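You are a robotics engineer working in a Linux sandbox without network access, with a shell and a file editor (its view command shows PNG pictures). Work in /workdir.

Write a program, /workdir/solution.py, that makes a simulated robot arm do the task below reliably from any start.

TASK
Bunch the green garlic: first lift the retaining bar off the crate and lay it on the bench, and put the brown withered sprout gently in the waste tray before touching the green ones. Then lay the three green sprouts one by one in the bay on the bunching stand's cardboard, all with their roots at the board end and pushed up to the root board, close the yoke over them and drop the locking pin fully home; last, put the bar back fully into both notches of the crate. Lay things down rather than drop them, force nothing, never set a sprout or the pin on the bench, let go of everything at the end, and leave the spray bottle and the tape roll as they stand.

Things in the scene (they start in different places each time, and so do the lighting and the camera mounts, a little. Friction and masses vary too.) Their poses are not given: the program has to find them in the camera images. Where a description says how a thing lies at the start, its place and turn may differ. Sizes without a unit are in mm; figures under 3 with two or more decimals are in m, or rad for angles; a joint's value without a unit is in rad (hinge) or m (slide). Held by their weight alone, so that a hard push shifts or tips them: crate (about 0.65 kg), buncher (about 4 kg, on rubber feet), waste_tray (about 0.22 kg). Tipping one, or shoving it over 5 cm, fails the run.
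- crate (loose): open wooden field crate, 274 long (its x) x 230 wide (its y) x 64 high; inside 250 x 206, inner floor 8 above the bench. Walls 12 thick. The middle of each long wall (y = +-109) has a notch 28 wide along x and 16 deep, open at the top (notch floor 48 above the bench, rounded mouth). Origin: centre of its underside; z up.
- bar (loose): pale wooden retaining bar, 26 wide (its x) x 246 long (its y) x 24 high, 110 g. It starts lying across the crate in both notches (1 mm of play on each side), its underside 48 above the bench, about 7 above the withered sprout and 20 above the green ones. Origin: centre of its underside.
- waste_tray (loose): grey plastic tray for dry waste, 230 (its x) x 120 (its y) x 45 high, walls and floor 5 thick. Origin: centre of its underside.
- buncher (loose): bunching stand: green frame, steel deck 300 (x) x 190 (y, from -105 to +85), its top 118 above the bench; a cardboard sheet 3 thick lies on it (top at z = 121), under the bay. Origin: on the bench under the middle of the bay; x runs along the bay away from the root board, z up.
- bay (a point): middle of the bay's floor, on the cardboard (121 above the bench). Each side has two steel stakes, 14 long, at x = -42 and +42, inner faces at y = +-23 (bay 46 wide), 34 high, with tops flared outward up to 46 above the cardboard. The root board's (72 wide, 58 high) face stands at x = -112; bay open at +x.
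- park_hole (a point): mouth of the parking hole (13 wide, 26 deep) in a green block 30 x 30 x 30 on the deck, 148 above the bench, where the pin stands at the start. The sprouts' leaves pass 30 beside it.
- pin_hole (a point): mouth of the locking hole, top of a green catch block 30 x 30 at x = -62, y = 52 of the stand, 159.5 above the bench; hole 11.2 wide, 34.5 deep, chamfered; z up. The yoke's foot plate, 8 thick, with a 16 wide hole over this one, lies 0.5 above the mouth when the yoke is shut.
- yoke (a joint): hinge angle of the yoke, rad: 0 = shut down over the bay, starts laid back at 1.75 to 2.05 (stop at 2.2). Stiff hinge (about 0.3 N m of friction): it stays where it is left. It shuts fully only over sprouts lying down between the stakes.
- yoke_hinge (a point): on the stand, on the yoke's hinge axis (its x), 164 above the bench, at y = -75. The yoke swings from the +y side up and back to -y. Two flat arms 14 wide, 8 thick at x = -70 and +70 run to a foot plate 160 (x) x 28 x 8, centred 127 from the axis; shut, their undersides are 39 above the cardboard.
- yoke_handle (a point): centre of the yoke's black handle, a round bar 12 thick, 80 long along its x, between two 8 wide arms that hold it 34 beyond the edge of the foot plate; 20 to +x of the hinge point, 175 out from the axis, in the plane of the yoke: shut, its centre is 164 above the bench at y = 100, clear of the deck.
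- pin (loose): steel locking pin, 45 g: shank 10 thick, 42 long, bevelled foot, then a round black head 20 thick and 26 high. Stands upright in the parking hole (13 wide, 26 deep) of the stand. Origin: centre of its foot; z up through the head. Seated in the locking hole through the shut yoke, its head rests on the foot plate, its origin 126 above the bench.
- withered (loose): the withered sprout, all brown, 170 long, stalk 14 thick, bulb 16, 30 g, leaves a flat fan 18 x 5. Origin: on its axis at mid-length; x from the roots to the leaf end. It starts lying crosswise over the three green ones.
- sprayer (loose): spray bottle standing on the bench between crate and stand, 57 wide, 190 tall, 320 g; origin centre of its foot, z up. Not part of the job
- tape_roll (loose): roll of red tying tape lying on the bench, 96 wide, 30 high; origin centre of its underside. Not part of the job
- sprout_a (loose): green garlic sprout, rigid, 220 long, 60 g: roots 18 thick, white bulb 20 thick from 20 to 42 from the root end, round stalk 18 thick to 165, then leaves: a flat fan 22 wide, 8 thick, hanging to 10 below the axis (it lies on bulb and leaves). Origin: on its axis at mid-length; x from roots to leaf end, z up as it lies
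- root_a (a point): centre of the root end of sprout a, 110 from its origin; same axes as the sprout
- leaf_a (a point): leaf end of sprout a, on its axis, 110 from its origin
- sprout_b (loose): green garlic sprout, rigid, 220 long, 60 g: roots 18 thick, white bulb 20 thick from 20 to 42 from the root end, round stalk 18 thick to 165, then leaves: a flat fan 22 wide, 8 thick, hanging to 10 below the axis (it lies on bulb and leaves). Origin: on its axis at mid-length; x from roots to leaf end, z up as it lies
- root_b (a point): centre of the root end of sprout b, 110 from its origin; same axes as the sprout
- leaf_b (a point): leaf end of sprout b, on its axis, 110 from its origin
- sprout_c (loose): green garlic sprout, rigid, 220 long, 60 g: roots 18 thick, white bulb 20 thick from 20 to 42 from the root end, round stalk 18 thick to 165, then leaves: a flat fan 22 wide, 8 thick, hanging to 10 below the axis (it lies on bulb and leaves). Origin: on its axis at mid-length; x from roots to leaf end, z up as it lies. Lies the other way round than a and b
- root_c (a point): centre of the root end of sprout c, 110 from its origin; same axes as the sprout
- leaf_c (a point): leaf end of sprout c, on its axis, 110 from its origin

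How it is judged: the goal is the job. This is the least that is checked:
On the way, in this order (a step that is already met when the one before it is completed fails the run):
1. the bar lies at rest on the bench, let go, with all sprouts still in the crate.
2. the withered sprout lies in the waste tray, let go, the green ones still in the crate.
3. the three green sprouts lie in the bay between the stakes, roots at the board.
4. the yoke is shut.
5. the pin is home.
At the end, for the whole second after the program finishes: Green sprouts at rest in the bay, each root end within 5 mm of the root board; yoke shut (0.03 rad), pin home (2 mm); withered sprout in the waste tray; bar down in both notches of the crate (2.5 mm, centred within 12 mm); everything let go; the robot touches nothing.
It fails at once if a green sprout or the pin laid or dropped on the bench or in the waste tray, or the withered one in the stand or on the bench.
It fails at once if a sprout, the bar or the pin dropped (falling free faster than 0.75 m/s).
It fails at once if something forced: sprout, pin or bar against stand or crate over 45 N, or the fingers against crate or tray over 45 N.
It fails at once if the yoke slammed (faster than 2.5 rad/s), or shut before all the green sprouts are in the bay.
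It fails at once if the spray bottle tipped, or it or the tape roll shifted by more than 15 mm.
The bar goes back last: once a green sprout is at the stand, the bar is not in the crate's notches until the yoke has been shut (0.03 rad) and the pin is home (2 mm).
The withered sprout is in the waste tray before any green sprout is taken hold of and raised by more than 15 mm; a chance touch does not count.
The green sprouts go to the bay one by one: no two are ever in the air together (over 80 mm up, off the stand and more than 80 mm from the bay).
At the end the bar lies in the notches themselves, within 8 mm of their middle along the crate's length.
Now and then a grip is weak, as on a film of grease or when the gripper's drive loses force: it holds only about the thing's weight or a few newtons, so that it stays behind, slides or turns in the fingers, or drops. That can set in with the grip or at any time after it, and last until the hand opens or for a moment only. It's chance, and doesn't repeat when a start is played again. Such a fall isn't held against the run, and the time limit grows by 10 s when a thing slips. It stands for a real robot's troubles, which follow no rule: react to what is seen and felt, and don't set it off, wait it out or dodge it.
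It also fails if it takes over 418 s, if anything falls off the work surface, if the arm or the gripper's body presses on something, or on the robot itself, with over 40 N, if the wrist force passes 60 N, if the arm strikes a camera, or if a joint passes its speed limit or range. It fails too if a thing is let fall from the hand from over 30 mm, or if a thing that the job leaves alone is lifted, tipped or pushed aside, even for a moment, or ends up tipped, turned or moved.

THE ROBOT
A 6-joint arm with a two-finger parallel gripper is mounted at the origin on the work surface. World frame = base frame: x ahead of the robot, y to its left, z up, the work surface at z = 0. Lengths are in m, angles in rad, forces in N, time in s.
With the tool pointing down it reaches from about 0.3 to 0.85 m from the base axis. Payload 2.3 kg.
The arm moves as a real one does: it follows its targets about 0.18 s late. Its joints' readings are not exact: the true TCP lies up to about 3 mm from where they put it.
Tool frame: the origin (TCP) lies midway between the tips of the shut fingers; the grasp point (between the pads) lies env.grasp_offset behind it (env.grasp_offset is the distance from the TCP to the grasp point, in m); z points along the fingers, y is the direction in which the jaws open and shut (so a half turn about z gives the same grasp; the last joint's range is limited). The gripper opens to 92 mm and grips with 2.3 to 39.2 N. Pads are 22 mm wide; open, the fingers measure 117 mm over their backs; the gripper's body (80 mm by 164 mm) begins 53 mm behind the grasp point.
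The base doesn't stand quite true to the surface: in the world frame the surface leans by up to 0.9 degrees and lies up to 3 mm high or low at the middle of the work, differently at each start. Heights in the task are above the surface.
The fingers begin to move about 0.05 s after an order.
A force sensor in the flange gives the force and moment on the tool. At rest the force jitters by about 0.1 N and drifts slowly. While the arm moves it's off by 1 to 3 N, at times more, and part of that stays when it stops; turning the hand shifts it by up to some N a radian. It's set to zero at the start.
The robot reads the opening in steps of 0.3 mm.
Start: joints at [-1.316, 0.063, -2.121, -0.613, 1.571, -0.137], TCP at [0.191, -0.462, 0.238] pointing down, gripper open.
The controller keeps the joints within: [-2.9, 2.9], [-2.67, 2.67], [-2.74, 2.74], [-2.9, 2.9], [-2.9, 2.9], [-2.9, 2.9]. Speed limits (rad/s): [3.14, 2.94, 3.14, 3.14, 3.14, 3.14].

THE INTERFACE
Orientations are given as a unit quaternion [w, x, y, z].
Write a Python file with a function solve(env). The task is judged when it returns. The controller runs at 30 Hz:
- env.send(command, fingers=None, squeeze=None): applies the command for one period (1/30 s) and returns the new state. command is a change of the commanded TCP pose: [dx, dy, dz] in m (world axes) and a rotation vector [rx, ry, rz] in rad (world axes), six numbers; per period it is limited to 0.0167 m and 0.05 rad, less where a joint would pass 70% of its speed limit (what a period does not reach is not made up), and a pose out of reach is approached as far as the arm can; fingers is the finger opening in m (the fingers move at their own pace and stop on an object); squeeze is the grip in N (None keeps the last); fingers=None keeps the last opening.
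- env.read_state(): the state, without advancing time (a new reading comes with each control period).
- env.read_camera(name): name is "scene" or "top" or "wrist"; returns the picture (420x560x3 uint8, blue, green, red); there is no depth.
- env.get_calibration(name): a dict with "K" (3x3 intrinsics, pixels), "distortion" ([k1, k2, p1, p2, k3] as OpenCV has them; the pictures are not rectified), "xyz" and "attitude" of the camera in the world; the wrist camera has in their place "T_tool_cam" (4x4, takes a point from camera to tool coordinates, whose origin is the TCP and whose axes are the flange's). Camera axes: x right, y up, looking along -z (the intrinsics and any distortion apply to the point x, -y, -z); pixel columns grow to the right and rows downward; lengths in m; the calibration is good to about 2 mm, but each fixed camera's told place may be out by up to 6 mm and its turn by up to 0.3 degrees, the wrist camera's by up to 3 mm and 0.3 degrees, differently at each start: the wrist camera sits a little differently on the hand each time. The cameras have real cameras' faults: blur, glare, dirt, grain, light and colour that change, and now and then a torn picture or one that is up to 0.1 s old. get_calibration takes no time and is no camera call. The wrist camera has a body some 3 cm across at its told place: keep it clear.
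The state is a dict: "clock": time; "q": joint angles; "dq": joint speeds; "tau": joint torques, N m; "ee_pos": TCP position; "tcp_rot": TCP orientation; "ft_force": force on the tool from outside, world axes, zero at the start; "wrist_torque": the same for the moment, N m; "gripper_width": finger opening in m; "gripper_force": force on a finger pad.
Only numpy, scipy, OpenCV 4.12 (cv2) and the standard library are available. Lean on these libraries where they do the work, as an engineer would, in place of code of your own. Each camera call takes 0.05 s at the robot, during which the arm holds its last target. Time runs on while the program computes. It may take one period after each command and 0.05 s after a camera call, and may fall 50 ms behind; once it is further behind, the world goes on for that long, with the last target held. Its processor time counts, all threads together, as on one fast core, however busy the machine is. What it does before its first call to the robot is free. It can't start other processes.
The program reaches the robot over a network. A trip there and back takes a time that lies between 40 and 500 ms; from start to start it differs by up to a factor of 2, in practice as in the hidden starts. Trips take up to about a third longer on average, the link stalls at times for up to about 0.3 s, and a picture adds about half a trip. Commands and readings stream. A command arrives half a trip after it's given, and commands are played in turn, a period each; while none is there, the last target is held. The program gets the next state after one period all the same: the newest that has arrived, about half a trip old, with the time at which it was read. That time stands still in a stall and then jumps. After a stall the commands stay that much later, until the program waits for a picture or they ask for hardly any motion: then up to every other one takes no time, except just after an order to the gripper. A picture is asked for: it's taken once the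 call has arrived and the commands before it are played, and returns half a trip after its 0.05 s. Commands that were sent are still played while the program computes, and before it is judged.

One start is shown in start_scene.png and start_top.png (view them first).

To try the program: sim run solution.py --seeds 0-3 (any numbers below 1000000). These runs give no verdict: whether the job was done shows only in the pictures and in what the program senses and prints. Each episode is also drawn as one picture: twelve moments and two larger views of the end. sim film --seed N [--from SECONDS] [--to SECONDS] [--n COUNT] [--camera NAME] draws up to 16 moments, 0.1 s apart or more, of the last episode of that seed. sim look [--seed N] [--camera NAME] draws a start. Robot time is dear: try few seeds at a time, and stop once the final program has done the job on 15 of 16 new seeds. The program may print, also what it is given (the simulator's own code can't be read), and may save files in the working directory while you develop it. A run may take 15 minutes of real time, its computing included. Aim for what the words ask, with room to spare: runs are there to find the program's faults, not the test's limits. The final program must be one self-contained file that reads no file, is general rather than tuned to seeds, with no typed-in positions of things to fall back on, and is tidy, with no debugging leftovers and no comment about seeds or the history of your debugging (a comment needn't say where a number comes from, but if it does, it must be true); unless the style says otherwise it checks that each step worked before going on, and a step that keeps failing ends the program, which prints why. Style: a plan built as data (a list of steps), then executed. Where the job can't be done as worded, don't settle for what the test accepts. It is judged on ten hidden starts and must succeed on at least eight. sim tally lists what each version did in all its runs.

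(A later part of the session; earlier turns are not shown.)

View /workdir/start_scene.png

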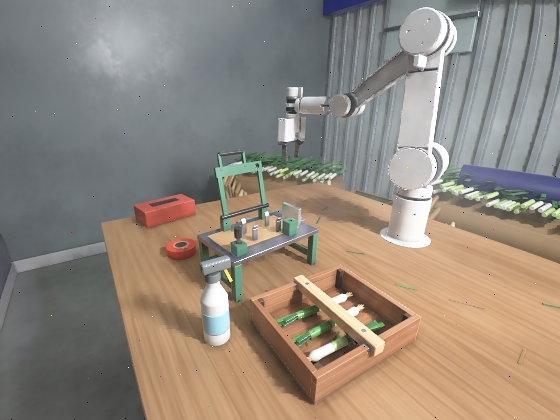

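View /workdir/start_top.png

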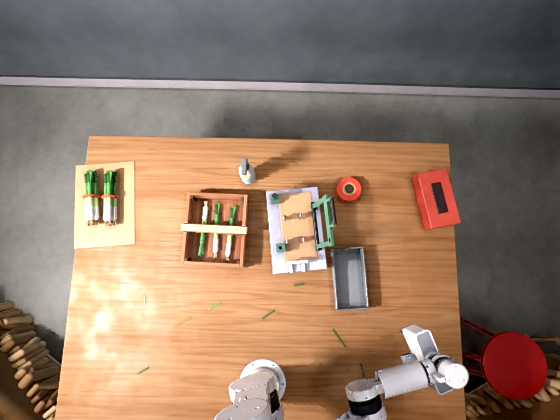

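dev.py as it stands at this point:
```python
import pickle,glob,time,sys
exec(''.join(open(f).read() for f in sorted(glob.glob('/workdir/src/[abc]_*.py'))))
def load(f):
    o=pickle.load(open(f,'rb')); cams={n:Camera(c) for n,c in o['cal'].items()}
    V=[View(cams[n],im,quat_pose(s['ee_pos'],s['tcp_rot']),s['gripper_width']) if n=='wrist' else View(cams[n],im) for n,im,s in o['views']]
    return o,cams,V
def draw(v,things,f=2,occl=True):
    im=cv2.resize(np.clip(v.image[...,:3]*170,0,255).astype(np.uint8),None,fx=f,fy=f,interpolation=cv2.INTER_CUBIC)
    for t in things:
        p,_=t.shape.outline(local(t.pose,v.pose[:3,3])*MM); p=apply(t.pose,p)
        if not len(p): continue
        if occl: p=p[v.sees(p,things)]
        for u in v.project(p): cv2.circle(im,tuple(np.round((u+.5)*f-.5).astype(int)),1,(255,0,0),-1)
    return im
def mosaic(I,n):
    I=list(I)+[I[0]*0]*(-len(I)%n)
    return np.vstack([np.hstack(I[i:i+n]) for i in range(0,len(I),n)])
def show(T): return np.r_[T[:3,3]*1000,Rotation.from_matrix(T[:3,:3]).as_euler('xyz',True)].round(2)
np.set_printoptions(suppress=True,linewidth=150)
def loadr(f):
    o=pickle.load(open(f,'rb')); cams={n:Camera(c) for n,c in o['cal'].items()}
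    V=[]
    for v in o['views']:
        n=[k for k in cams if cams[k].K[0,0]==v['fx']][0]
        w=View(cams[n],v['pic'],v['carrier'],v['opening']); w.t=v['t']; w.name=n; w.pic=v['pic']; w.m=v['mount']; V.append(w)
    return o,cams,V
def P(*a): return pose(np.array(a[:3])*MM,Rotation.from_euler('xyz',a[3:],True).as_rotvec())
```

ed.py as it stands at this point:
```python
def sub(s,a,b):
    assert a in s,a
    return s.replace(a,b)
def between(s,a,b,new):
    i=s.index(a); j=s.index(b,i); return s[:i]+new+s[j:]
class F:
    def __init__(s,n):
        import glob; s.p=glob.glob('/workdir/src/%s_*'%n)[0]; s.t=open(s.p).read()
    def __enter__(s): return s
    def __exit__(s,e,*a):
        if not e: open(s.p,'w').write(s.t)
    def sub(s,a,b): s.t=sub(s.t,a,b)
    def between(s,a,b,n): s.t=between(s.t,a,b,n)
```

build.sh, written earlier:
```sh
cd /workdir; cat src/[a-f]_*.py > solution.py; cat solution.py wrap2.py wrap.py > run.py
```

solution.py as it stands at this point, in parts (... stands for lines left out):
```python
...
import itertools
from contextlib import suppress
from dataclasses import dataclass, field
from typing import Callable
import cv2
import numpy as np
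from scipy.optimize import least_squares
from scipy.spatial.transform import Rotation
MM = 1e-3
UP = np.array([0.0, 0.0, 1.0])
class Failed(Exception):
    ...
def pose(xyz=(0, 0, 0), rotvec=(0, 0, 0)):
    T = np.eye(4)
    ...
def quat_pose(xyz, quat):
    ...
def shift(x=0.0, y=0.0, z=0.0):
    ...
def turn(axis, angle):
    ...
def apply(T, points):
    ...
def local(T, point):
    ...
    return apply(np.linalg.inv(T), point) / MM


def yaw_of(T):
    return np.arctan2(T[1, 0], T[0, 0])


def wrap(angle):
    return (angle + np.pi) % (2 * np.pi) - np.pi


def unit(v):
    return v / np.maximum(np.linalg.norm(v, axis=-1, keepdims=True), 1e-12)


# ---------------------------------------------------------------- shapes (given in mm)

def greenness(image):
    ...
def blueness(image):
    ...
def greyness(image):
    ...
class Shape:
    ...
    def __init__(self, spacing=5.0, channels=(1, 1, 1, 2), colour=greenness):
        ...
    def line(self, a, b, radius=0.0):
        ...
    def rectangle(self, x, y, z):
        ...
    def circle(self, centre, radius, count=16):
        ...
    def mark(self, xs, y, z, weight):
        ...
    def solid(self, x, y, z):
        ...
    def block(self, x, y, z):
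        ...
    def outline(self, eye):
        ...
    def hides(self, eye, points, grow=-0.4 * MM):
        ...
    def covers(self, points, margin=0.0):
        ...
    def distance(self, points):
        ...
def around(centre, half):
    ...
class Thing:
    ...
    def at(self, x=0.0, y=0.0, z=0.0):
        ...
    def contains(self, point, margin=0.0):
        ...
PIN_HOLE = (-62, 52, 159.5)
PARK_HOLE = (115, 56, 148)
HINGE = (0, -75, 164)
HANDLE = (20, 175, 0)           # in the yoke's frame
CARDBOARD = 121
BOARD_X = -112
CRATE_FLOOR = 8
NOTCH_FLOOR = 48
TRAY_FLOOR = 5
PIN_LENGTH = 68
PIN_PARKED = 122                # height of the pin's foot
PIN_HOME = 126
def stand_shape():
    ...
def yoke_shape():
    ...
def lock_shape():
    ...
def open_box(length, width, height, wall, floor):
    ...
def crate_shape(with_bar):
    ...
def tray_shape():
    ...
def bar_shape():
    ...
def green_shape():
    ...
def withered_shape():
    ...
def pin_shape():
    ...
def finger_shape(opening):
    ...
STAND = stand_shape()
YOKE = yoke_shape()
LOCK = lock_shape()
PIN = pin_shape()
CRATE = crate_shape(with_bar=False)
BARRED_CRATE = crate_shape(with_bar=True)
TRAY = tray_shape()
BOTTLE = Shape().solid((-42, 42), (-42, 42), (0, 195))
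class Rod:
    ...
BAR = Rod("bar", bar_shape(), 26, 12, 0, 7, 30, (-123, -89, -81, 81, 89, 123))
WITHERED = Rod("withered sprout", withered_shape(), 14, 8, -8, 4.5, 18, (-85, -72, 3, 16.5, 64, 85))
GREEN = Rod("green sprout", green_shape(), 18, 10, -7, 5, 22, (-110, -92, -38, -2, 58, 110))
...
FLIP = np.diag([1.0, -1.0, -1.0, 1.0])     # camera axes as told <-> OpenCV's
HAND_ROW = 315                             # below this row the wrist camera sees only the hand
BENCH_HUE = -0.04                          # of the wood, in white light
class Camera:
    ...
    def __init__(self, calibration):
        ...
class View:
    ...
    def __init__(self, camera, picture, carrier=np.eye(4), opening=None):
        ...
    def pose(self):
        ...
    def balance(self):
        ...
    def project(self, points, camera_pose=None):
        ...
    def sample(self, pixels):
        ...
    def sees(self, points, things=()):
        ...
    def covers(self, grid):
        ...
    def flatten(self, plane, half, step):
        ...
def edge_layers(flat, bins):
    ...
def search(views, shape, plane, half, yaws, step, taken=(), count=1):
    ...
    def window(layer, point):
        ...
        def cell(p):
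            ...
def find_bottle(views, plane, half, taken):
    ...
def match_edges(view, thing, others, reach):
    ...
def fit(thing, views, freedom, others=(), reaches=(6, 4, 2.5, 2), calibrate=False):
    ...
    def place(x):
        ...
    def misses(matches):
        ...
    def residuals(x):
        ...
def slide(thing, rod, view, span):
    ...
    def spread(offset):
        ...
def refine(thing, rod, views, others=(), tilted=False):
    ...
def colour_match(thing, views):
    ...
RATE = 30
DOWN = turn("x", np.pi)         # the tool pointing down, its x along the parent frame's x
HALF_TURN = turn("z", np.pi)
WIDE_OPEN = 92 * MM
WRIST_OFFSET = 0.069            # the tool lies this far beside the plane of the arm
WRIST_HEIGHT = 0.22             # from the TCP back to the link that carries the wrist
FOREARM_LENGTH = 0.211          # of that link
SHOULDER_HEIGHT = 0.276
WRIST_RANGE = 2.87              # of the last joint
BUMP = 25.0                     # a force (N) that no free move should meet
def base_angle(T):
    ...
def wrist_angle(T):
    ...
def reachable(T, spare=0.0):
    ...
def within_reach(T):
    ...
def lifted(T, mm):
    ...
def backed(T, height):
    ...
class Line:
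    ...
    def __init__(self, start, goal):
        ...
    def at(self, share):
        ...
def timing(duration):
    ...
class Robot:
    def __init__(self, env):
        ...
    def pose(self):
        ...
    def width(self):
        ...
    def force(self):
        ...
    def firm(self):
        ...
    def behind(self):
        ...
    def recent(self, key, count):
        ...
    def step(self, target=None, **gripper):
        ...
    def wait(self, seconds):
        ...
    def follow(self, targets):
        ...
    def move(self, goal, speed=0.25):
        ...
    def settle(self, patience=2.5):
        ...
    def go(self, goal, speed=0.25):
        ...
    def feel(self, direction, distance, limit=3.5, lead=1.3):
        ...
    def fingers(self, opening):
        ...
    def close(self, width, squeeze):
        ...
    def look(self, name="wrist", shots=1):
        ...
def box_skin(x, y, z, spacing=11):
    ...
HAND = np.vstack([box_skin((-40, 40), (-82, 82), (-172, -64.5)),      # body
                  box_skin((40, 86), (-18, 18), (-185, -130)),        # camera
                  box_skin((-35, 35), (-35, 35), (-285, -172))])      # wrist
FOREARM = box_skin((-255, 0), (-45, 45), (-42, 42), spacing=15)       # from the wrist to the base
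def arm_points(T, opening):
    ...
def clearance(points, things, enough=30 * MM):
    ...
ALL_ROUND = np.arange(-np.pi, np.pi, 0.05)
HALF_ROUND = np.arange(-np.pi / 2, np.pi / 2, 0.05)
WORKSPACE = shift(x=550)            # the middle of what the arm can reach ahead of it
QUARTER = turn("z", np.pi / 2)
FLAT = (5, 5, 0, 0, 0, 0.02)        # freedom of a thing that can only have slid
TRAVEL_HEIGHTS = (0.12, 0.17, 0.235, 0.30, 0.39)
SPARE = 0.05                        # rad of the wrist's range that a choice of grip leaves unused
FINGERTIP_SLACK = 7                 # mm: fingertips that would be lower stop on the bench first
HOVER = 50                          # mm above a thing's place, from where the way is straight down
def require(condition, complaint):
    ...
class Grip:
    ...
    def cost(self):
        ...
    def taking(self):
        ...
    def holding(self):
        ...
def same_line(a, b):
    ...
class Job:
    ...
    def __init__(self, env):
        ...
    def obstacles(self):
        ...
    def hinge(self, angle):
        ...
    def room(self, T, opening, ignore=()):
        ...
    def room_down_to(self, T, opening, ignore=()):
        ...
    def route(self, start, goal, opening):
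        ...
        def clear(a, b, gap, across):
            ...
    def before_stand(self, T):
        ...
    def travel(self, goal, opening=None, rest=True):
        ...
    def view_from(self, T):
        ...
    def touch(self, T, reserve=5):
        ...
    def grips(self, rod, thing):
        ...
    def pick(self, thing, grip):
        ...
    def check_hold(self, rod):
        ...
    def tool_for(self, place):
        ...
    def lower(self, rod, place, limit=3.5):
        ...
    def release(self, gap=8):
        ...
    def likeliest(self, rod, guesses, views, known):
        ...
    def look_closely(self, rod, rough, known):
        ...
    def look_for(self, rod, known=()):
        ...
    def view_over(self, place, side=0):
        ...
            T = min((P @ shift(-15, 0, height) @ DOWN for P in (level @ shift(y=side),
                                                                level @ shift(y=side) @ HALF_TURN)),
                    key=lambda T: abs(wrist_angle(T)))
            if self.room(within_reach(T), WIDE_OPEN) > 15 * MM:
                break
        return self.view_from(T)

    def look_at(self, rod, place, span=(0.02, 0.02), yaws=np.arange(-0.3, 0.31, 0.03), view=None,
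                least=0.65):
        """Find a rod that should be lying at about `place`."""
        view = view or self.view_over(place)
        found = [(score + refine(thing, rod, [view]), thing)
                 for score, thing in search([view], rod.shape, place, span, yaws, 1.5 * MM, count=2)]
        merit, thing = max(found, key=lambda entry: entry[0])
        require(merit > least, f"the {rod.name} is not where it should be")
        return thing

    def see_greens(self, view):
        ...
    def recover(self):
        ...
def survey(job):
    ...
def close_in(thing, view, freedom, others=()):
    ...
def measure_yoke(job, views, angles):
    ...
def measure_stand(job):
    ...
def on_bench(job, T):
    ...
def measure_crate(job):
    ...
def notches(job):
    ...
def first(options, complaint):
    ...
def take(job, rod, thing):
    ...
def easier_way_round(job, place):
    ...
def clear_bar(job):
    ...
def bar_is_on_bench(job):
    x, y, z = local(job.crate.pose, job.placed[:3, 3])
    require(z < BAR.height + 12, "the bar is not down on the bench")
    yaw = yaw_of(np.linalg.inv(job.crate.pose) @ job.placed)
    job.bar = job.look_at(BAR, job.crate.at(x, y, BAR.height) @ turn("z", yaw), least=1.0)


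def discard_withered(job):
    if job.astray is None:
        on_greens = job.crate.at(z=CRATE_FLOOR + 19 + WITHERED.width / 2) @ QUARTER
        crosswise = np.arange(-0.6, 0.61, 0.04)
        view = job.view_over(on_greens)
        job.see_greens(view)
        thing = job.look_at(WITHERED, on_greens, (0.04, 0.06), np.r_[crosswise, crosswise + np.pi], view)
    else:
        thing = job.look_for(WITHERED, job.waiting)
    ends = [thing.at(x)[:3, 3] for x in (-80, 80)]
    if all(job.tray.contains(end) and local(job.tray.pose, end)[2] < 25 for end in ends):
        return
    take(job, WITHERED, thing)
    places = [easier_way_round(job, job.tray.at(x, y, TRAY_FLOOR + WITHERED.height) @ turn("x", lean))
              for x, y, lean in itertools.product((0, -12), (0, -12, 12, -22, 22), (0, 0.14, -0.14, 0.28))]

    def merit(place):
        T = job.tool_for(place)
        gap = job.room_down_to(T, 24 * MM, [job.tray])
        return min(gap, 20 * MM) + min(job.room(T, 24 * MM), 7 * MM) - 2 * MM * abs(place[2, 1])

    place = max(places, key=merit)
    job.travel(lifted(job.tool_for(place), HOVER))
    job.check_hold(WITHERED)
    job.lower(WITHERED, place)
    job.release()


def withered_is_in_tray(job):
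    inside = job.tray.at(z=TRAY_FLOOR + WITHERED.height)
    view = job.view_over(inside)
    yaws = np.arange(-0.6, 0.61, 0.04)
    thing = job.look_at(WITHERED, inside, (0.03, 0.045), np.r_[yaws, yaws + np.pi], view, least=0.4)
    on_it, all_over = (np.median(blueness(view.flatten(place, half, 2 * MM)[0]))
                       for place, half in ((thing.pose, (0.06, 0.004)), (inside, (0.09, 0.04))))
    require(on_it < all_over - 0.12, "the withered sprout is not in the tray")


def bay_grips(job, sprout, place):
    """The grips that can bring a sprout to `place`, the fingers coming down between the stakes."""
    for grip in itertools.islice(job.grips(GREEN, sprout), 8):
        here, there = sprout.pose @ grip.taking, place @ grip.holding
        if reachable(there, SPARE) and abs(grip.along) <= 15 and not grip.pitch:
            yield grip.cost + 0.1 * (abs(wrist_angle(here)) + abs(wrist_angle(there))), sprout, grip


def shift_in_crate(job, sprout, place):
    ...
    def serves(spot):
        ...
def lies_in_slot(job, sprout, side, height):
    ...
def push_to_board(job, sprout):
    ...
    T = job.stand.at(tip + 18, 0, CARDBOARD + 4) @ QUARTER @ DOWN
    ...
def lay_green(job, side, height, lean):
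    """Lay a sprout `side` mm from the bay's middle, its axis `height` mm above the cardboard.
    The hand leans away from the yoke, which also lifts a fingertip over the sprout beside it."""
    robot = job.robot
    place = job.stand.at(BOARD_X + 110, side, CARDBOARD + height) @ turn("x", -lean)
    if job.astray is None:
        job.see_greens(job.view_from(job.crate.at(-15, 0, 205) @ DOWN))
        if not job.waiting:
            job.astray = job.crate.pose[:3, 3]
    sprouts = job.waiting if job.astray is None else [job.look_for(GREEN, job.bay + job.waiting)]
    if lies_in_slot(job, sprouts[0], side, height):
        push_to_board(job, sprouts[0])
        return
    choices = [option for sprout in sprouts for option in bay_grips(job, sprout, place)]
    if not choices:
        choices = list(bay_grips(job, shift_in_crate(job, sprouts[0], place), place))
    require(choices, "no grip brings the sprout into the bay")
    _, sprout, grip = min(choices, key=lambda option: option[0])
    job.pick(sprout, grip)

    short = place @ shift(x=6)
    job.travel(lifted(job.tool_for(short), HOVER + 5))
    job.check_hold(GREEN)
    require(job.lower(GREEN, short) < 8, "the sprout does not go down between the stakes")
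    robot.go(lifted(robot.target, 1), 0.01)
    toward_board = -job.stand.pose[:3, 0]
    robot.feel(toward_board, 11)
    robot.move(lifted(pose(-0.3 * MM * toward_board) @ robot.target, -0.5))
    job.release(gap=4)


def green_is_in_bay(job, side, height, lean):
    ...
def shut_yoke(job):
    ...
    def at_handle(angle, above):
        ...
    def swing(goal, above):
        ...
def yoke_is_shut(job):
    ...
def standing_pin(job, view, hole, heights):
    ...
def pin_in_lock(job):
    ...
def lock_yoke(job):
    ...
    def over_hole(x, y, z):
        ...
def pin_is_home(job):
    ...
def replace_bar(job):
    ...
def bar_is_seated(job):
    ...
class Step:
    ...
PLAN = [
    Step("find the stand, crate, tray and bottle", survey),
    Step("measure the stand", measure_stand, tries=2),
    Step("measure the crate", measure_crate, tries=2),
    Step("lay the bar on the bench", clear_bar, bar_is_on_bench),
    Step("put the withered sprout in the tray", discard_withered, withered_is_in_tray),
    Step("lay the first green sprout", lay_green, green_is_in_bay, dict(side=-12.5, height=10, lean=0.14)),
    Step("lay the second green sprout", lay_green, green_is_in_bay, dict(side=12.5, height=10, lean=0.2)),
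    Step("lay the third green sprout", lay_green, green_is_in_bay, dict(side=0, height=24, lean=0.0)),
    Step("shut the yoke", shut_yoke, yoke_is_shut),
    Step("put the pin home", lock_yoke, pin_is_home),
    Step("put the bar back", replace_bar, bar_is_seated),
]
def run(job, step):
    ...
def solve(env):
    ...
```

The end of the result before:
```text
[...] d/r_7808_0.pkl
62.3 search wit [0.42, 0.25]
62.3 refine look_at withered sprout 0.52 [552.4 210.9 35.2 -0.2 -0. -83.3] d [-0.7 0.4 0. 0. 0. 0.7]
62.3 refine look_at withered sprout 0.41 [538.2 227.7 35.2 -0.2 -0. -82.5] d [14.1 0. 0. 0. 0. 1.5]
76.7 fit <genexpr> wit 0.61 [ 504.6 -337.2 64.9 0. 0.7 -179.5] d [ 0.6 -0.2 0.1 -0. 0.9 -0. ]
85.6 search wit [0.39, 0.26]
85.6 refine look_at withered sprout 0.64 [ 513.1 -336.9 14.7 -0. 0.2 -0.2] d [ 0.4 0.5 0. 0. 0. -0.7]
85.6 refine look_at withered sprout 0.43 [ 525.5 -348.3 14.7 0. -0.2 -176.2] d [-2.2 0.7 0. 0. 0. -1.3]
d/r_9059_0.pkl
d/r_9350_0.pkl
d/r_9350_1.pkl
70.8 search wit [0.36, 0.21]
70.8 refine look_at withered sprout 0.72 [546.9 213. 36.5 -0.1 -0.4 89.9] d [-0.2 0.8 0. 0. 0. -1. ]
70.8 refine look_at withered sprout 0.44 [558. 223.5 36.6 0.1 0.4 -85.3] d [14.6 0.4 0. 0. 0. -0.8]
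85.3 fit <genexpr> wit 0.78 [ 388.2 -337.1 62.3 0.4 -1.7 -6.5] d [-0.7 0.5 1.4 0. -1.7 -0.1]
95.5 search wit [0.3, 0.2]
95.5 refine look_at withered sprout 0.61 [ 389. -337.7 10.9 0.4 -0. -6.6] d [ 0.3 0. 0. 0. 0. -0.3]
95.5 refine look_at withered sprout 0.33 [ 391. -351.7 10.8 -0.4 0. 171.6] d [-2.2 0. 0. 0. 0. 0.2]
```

```bash
cd /workdir && cat > t_tray.py <<'E'
from dev import *
I=[]
for f in sorted(glob.glob('d/r_*.pkl')):
    o=pickle.load(open(f,'rb'))
    if 'notes' not in o: continue
    N=[n for n in o['notes'] if not isinstance(n,str)]
    tr=[n for n in N if n[2]=='tray']
    if not tr: continue
    o,cams,V=loadr(f); T=tr[-1][3]; inside=T@shift(z=13)
    for v in V:
        if v.name!='wrist': continue
        v.camera.mount=v.m
        p=local(T,v.carrier[:3,3])
        if np.hypot(p[0],p[1])<45 and p[2]>150:
            fl=v.flatten(inside,(0.104,0.05),2*MM)[0]; b=blueness(fl); m=np.median(b)
            out=[]
            for th in (.15,.2,.25,.3,.4):
                br=b<m-th; out.append((int(br.sum()*4),int((br.sum(0)>=3).sum()*2)))
            print(f,'%.0f'%v.t,p.round(),'%.2f %.2f'%(m,np.percentile(b,5)),out)
            I.append(np.vstack([np.clip(fl[...,:3]*170,0,255),np.dstack([(b<m-.25)*255.]*3)]).astype(np.uint8))
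cv2.imwrite('d/w.png',cv2.resize(mosaic(I,6),None,fx=2,fy=2))
im=cv2.imread('pics/film_25_102.png')[735:965,250:355].astype(np.float32); im/=150; b=blueness(im); print(np.median(b),np.percentile(b,5))
E
python3 t_tray.py
```

View /workdir/d/w.png

```text
d/r_2391_0.pkl 12 [ -3. -21. 399.] -0.07 -0.08 [(0, 0), (0, 0), (0, 0), (0, 0), (0, 0)]
d/r_2391_0.pkl 139 [-15.   1. 191.] -0.07 -0.53 [(3100, 172), (2880, 168), (2524, 164), (2292, 162), (1648, 148)]
d/r_2784_0.pkl 12 [ -6. -19. 396.] 0.06 0.05 [(0, 0), (0, 0), (0, 0), (0, 0), (0, 0)]
d/r_2895_2.pkl 11 [ -1. -25. 397.] 0.24 0.23 [(0, 0), (0, 0), (0, 0), (0, 0), (0, 0)]
d/r_2895_2.pkl 91 [-15.   1. 189.] 0.23 -0.20 [(2948, 170), (2664, 168), (2440, 166), (2196, 160), (1384, 136)]
d/r_2946_0.pkl 12 [ -1. -19. 395.] -0.01 -0.05 [(0, 0), (0, 0), (0, 0), (0, 0), (0, 0)]
d/r_2946_0.pkl 95 [-14.   0. 189.] -0.01 -0.36 [(2656, 168), (2348, 156), (1948, 148), (1592, 144), (492, 48)]
d/r_3647_0.pkl 13 [  1. -30. 394.] 0.11 0.09 [(0, 0), (0, 0), (0, 0), (0, 0), (0, 0)]
d/r_3647_0.pkl 91 [-16.   1. 189.] 0.10 -0.29 [(2920, 170), (2596, 168), (2288, 166), (1868, 162), (944, 74)]
d/r_4391_0.pkl 9 [-15.  23. 395.] -0.19 -0.84 [(10000, 106), (9564, 106), (6164, 92), (3548, 64), (3028, 60)]
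d/r_4391_0.pkl 13 [-12.  22. 395.] -0.20 -0.84 [(9964, 106), (9420, 106), (5124, 76), (3432, 62), (2944, 58)]
d/r_4391_0.pkl 140 [ -6.  31. 394.] -0.36 -0.85 [(3724, 92), (3160, 66), (2916, 60), (2692, 58), (2044, 56)]
d/r_4391_0.pkl 156 [ -6.  31. 394.] -0.36 -0.85 [(3712, 86), (3180, 64), (2908, 58), (2688, 58), (2076, 56)]
d/r_4391_1.pkl 12 [ -0. -16. 398.] 0.03 0.03 [(0, 0), (0, 0), (0, 0), (0, 0), (0, 0)]
d/r_4391_1.pkl 96 [-13.   1. 338.] 0.03 -0.36 [(3068, 168), (2676, 164), (2416, 158), (1972, 154), (956, 118)]
d/r_4391_2.pkl 11 [ -0. -16. 398.] 0.03 0.03 [(0, 0), (0, 0), (0, 0), (0, 0), (0, 0)]
d/r_4391_2.pkl 99 [-13.   1. 338.] 0.03 -0.36 [(3068, 168), (2668, 162), (2412, 158), (1964, 154), (1020, 126)]
d/r_6180_0.pkl 8 [-19.  -2. 395.] -0.04 -0.05 [(0, 0), (0, 0), (0, 0), (0, 0), (0, 0)]
d/r_6180_0.pkl 92 [-20.  -2. 397.] -0.05 -0.39 [(3120, 168), (2676, 164), (2160, 160), (1636, 152), (108, 6)]
d/r_6180_1.pkl 8 [-18.  -2. 395.] -0.04 -0.05 [(0, 0), (0, 0), (0, 0), (0, 0), (0, 0)]
d/r_6180_1.pkl 90 [-20.  -2. 397.] -0.05 -0.38 [(3160, 168), (2696, 164), (2208, 158), (1636, 152), (140, 8)]
d/r_7808_0.pkl 8 [-25.   8. 395.] 0.12 0.11 [(0, 0), (0, 0), (0, 0), (0, 0), (0, 0)]
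d/r_7808_0.pkl 86 [-15.  -0. 190.] 0.12 -0.37 [(3056, 172), (2756, 170), (2568, 166), (2364, 162), (1796, 150)]
d/r_9350_1.pkl 13 [  1. -21. 399.] -0.05 -0.06 [(0, 0), (0, 0), (0, 0), (0, 0), (0, 0)]
d/r_9350_1.pkl 96 [-15.   2. 239.] -0.05 -0.37 [(2676, 166), (2288, 160), (1876, 152), (1272, 128), (8, 0)]
0.03704136 -0.31949422
```

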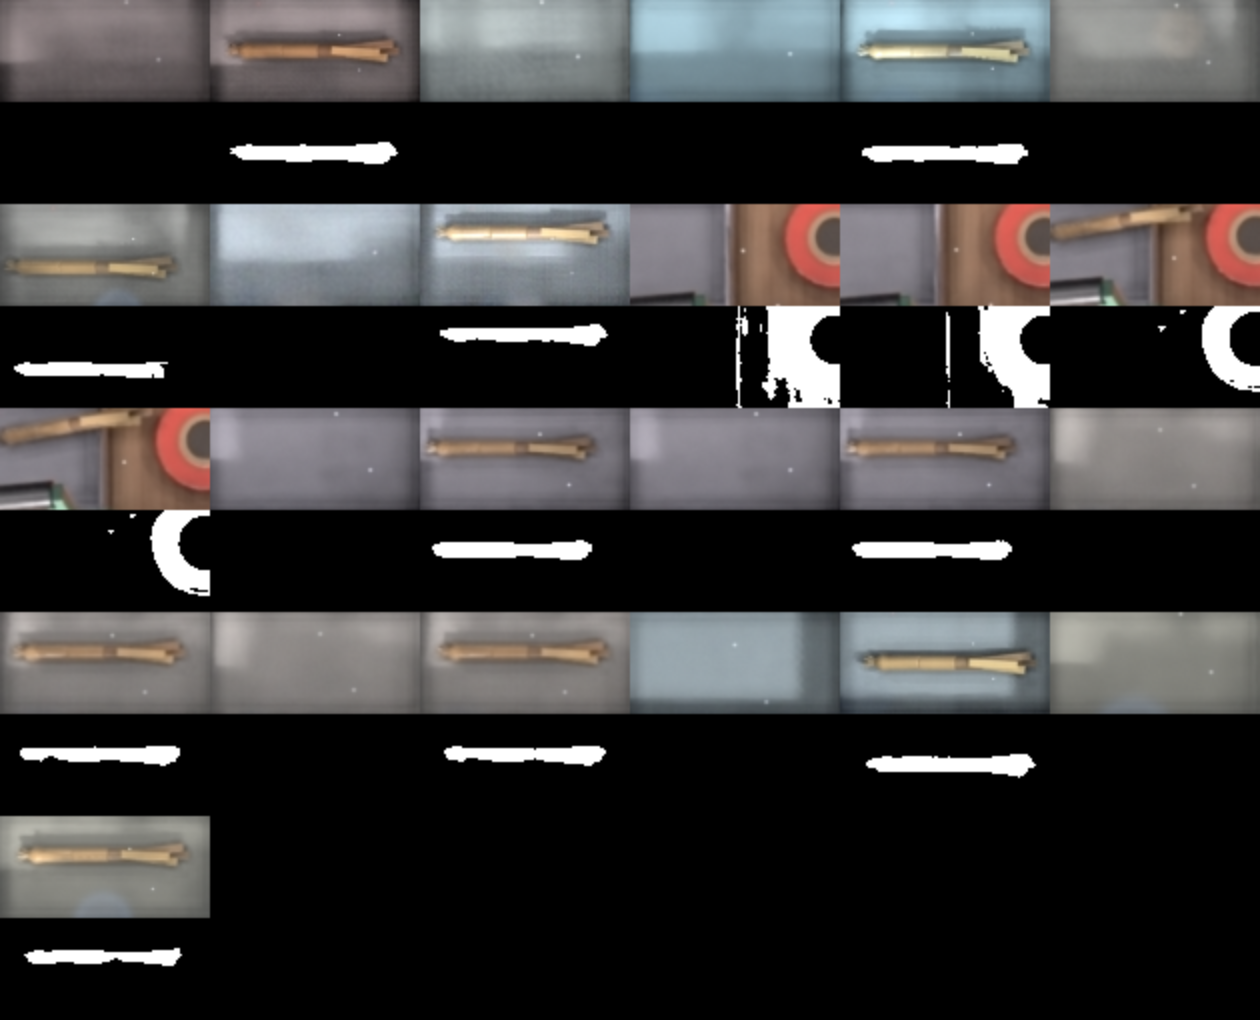

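```bash
cd /workdir && python3 - <<'E'
from ed import *
with F('f') as f:
    f.between("def discard_withered(job):","    if job.astray is None:\n        on_greens",'''def brown_in_tray(job):
    """Whether something brown, about as long as the withered sprout, lies on the tray's grey floor."""
    inside = job.tray.at(z=TRAY_FLOOR + WITHERED.height)
    blue = blueness(job.view_over(inside).flatten(inside, (106 * MM, 52 * MM), MM)[0])
    widths = (blue < np.median(blue) - 0.15).sum(0)
    return np.count_nonzero(widths > 5) > 135


def discard_withered(job):
''')
    f.between("""    else:
        thing = job.look_for(WITHERED""","    take(job, WITHERED, thing)","""    elif job.tray.contains(job.astray, 80 * MM) and brown_in_tray(job):
        return
    else:
        thing = job.look_for(WITHERED, job.waiting)
""")
    f.between("def withered_is_in_tray(job):","def bay_grips",'''def withered_is_in_tray(job):
    require(brown_in_tray(job), "the withered sprout is not in the tray")


''')
with F('e') as f:
    f.sub("""view=None,
                least=0.65):""","""view=None,
                least=0.65):""")
with F('a') as f:
    f.between("def wrap(angle):","def unit(v)","")
E
sh build.sh; grep -n "least=" solution.py; sed -n '/^def brown_in_tray/,/^def bay_grips/p' solution.py; sim run solution.py --seeds 102,104-106
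```

```text
1072:                least=0.65):
1232:    job.bar = job.look_at(BAR, job.crate.at(x, y, BAR.height) @ turn("z", yaw), least=1.0)
def brown_in_tray(job):
    """Whether something brown, about as long as the withered sprout, lies on the tray's grey floor."""
    inside = job.tray.at(z=TRAY_FLOOR + WITHERED.height)
    blue = blueness(job.view_over(inside).flatten(inside, (106 * MM, 52 * MM), MM)[0])
    widths = (blue < np.median(blue) - 0.15).sum(0)
    return np.count_nonzero(widths > 5) > 135


def discard_withered(job):
    if job.astray is None:
        on_greens = job.crate.at(z=CRATE_FLOOR + 19 + WITHERED.width / 2) @ QUARTER
        crosswise = np.arange(-0.6, 0.61, 0.04)
        view = job.view_over(on_greens)
        job.see_greens(view)
        thing = job.look_at(WITHERED, on_greens, (0.04, 0.06), np.r_[crosswise, crosswise + np.pi], view)
    elif job.tray.contains(job.astray, 80 * MM) and brown_in_tray(job):
        return
    else:
        thing = job.look_for(WITHERED, job.waiting)
    take(job, WITHERED, thing)
    places = [easier_way_round(job, job.tray.at(x, y, TRAY_FLOOR + WITHERED.height) @ turn("x", lean))
              for x, y, lean in itertools.product((0, -12), (0, -12, 12, -22, 22), (0, 0.14, -0.14, 0.28))]

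    def merit(place):
        T = job.tool_for(place)
        gap = job.room_down_to(T, 24 * MM, [job.tray])
        return min(gap, 20 * MM) + min(job.room(T, 24 * MM), 7 * MM) - 2 * MM * abs(place[2, 1])

    place = max(places, key=merit)
    job.travel(lifted(job.tool_for(place), HOVER))
    job.check_hold(WITHERED)
    job.lower(WITHERED, place)
    job.release()


def withered_is_in_tray(job):
    require(brown_in_tray(job), "the withered sprout is not in the tray")


def bay_grips(job, sprout, place):
seed 102: ran (260.57 s, 4.03 s of it while the program computed)
  peaks (forces smoothed over 0.04 s; joint_speed as a share of its limit): {'wrist_N': 15.06, 'joint_speed': 0.47}
  printed:
       6.3 s  done: find the stand, crate, tray and bottle
      30.9 s  done: measure the stand
      45.0 s  done: measure the crate
      63.1 s  done: lay the bar on the bench
      89.6 s  done: put the withered sprout in the tray
     121.9 s  done: lay the first green sprout
     151.2 s  done: lay the second green sprout
     183.6 s  done: lay the third green sprout
     205.2 s  done: shut the yoke
     228.9 s  put the pin home, try 1: the pin is not down in its hole
     235.6 s  put the pin home, try 2: the pin stands in neither hole
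     242.8 s  put the pin home, try 3: the pin stands in neither hole
     250.1 s  put the pin home, try 4: the pin stands in neither hole
     257.4 s  put the pin home, try 5: the pin stands in neither hole
    Stopped: could not put the pin home: the pin stands in neither hole
seed 104: ran (289.4 s, 3.73 s of it while the program computed)
  peaks (forces smoothed over 0.04 s; joint_speed as a share of its limit): {'wrist_N': 13.01, 'joint_speed': 0.47}
  printed:
       6.9 s  done: find the stand, crate, tray and bottle
      33.7 s  done: measure the stand
      49.6 s  done: measure the crate
      69.7 s  done: lay the bar on the bench
      97.0 s  done: put the withered sprout in the tray
     131.0 s  done: lay the first green sprout
     161.0 s  done: lay the second green sprout
     194.7 s  done: lay the third green sprout
     218.9 s  done: shut the yoke
     251.7 s  done: put the pin home
     287.8 s  done: put the bar back
    The job is done.
seed 105: ran (284.44 s, 3.48 s of it while the program computed)
  peaks (forces smoothed over 0.04 s; joint_speed as a share of its limit): {'wrist_N': 15.26, 'joint_speed': 0.47}
  printed:
       6.7 s  done: find the stand, crate, tray and bottle
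      32.4 s  done: measure the stand
      47.5 s  done: measure the crate
      67.3 s  done: lay the bar on the bench
      93.8 s  done: put the withered sprout in the tray
     127.3 s  done: lay the first green sprout
     157.1 s  done: lay the second green sprout
     191.3 s  done: lay the third green sprout
     214.9 s  done: shut the yoke
     247.2 s  done: put the pin home
     282.9 s  done: put the bar back
    The job is done.
seed 106: ran (307.08 s, 3.8 s of it while the program computed)
  peaks (forces smoothed over 0.04 s; joint_speed as a share of its limit): {'wrist_N': 15.68, 'joint_speed': 0.47}
  printed:
       6.8 s  done: find the stand, crate, tray and bottle
      33.6 s  done: measure the stand
      49.5 s  done: measure the crate
      69.2 s  done: lay the bar on the bench
      97.0 s  done: put the withered sprout in the tray
     129.9 s  done: lay the first green sprout
     162.9 s  done: lay the second green sprout
     215.3 s  done: lay the third green sprout
     238.8 s  done: shut the yoke
     270.8 s  done: put the pin home
     305.6 s  done: put the bar back
    The job is done.
seed 102 drawn, picture: /workdir/pics/film_29_102.png
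seed 104 drawn, picture: /workdir/pics/film_29_104.png
seed 105 drawn, picture: /workdir/pics/film_29_105.png
seed 106 drawn, picture: /workdir/pics/film_29_106.png
4 run
```

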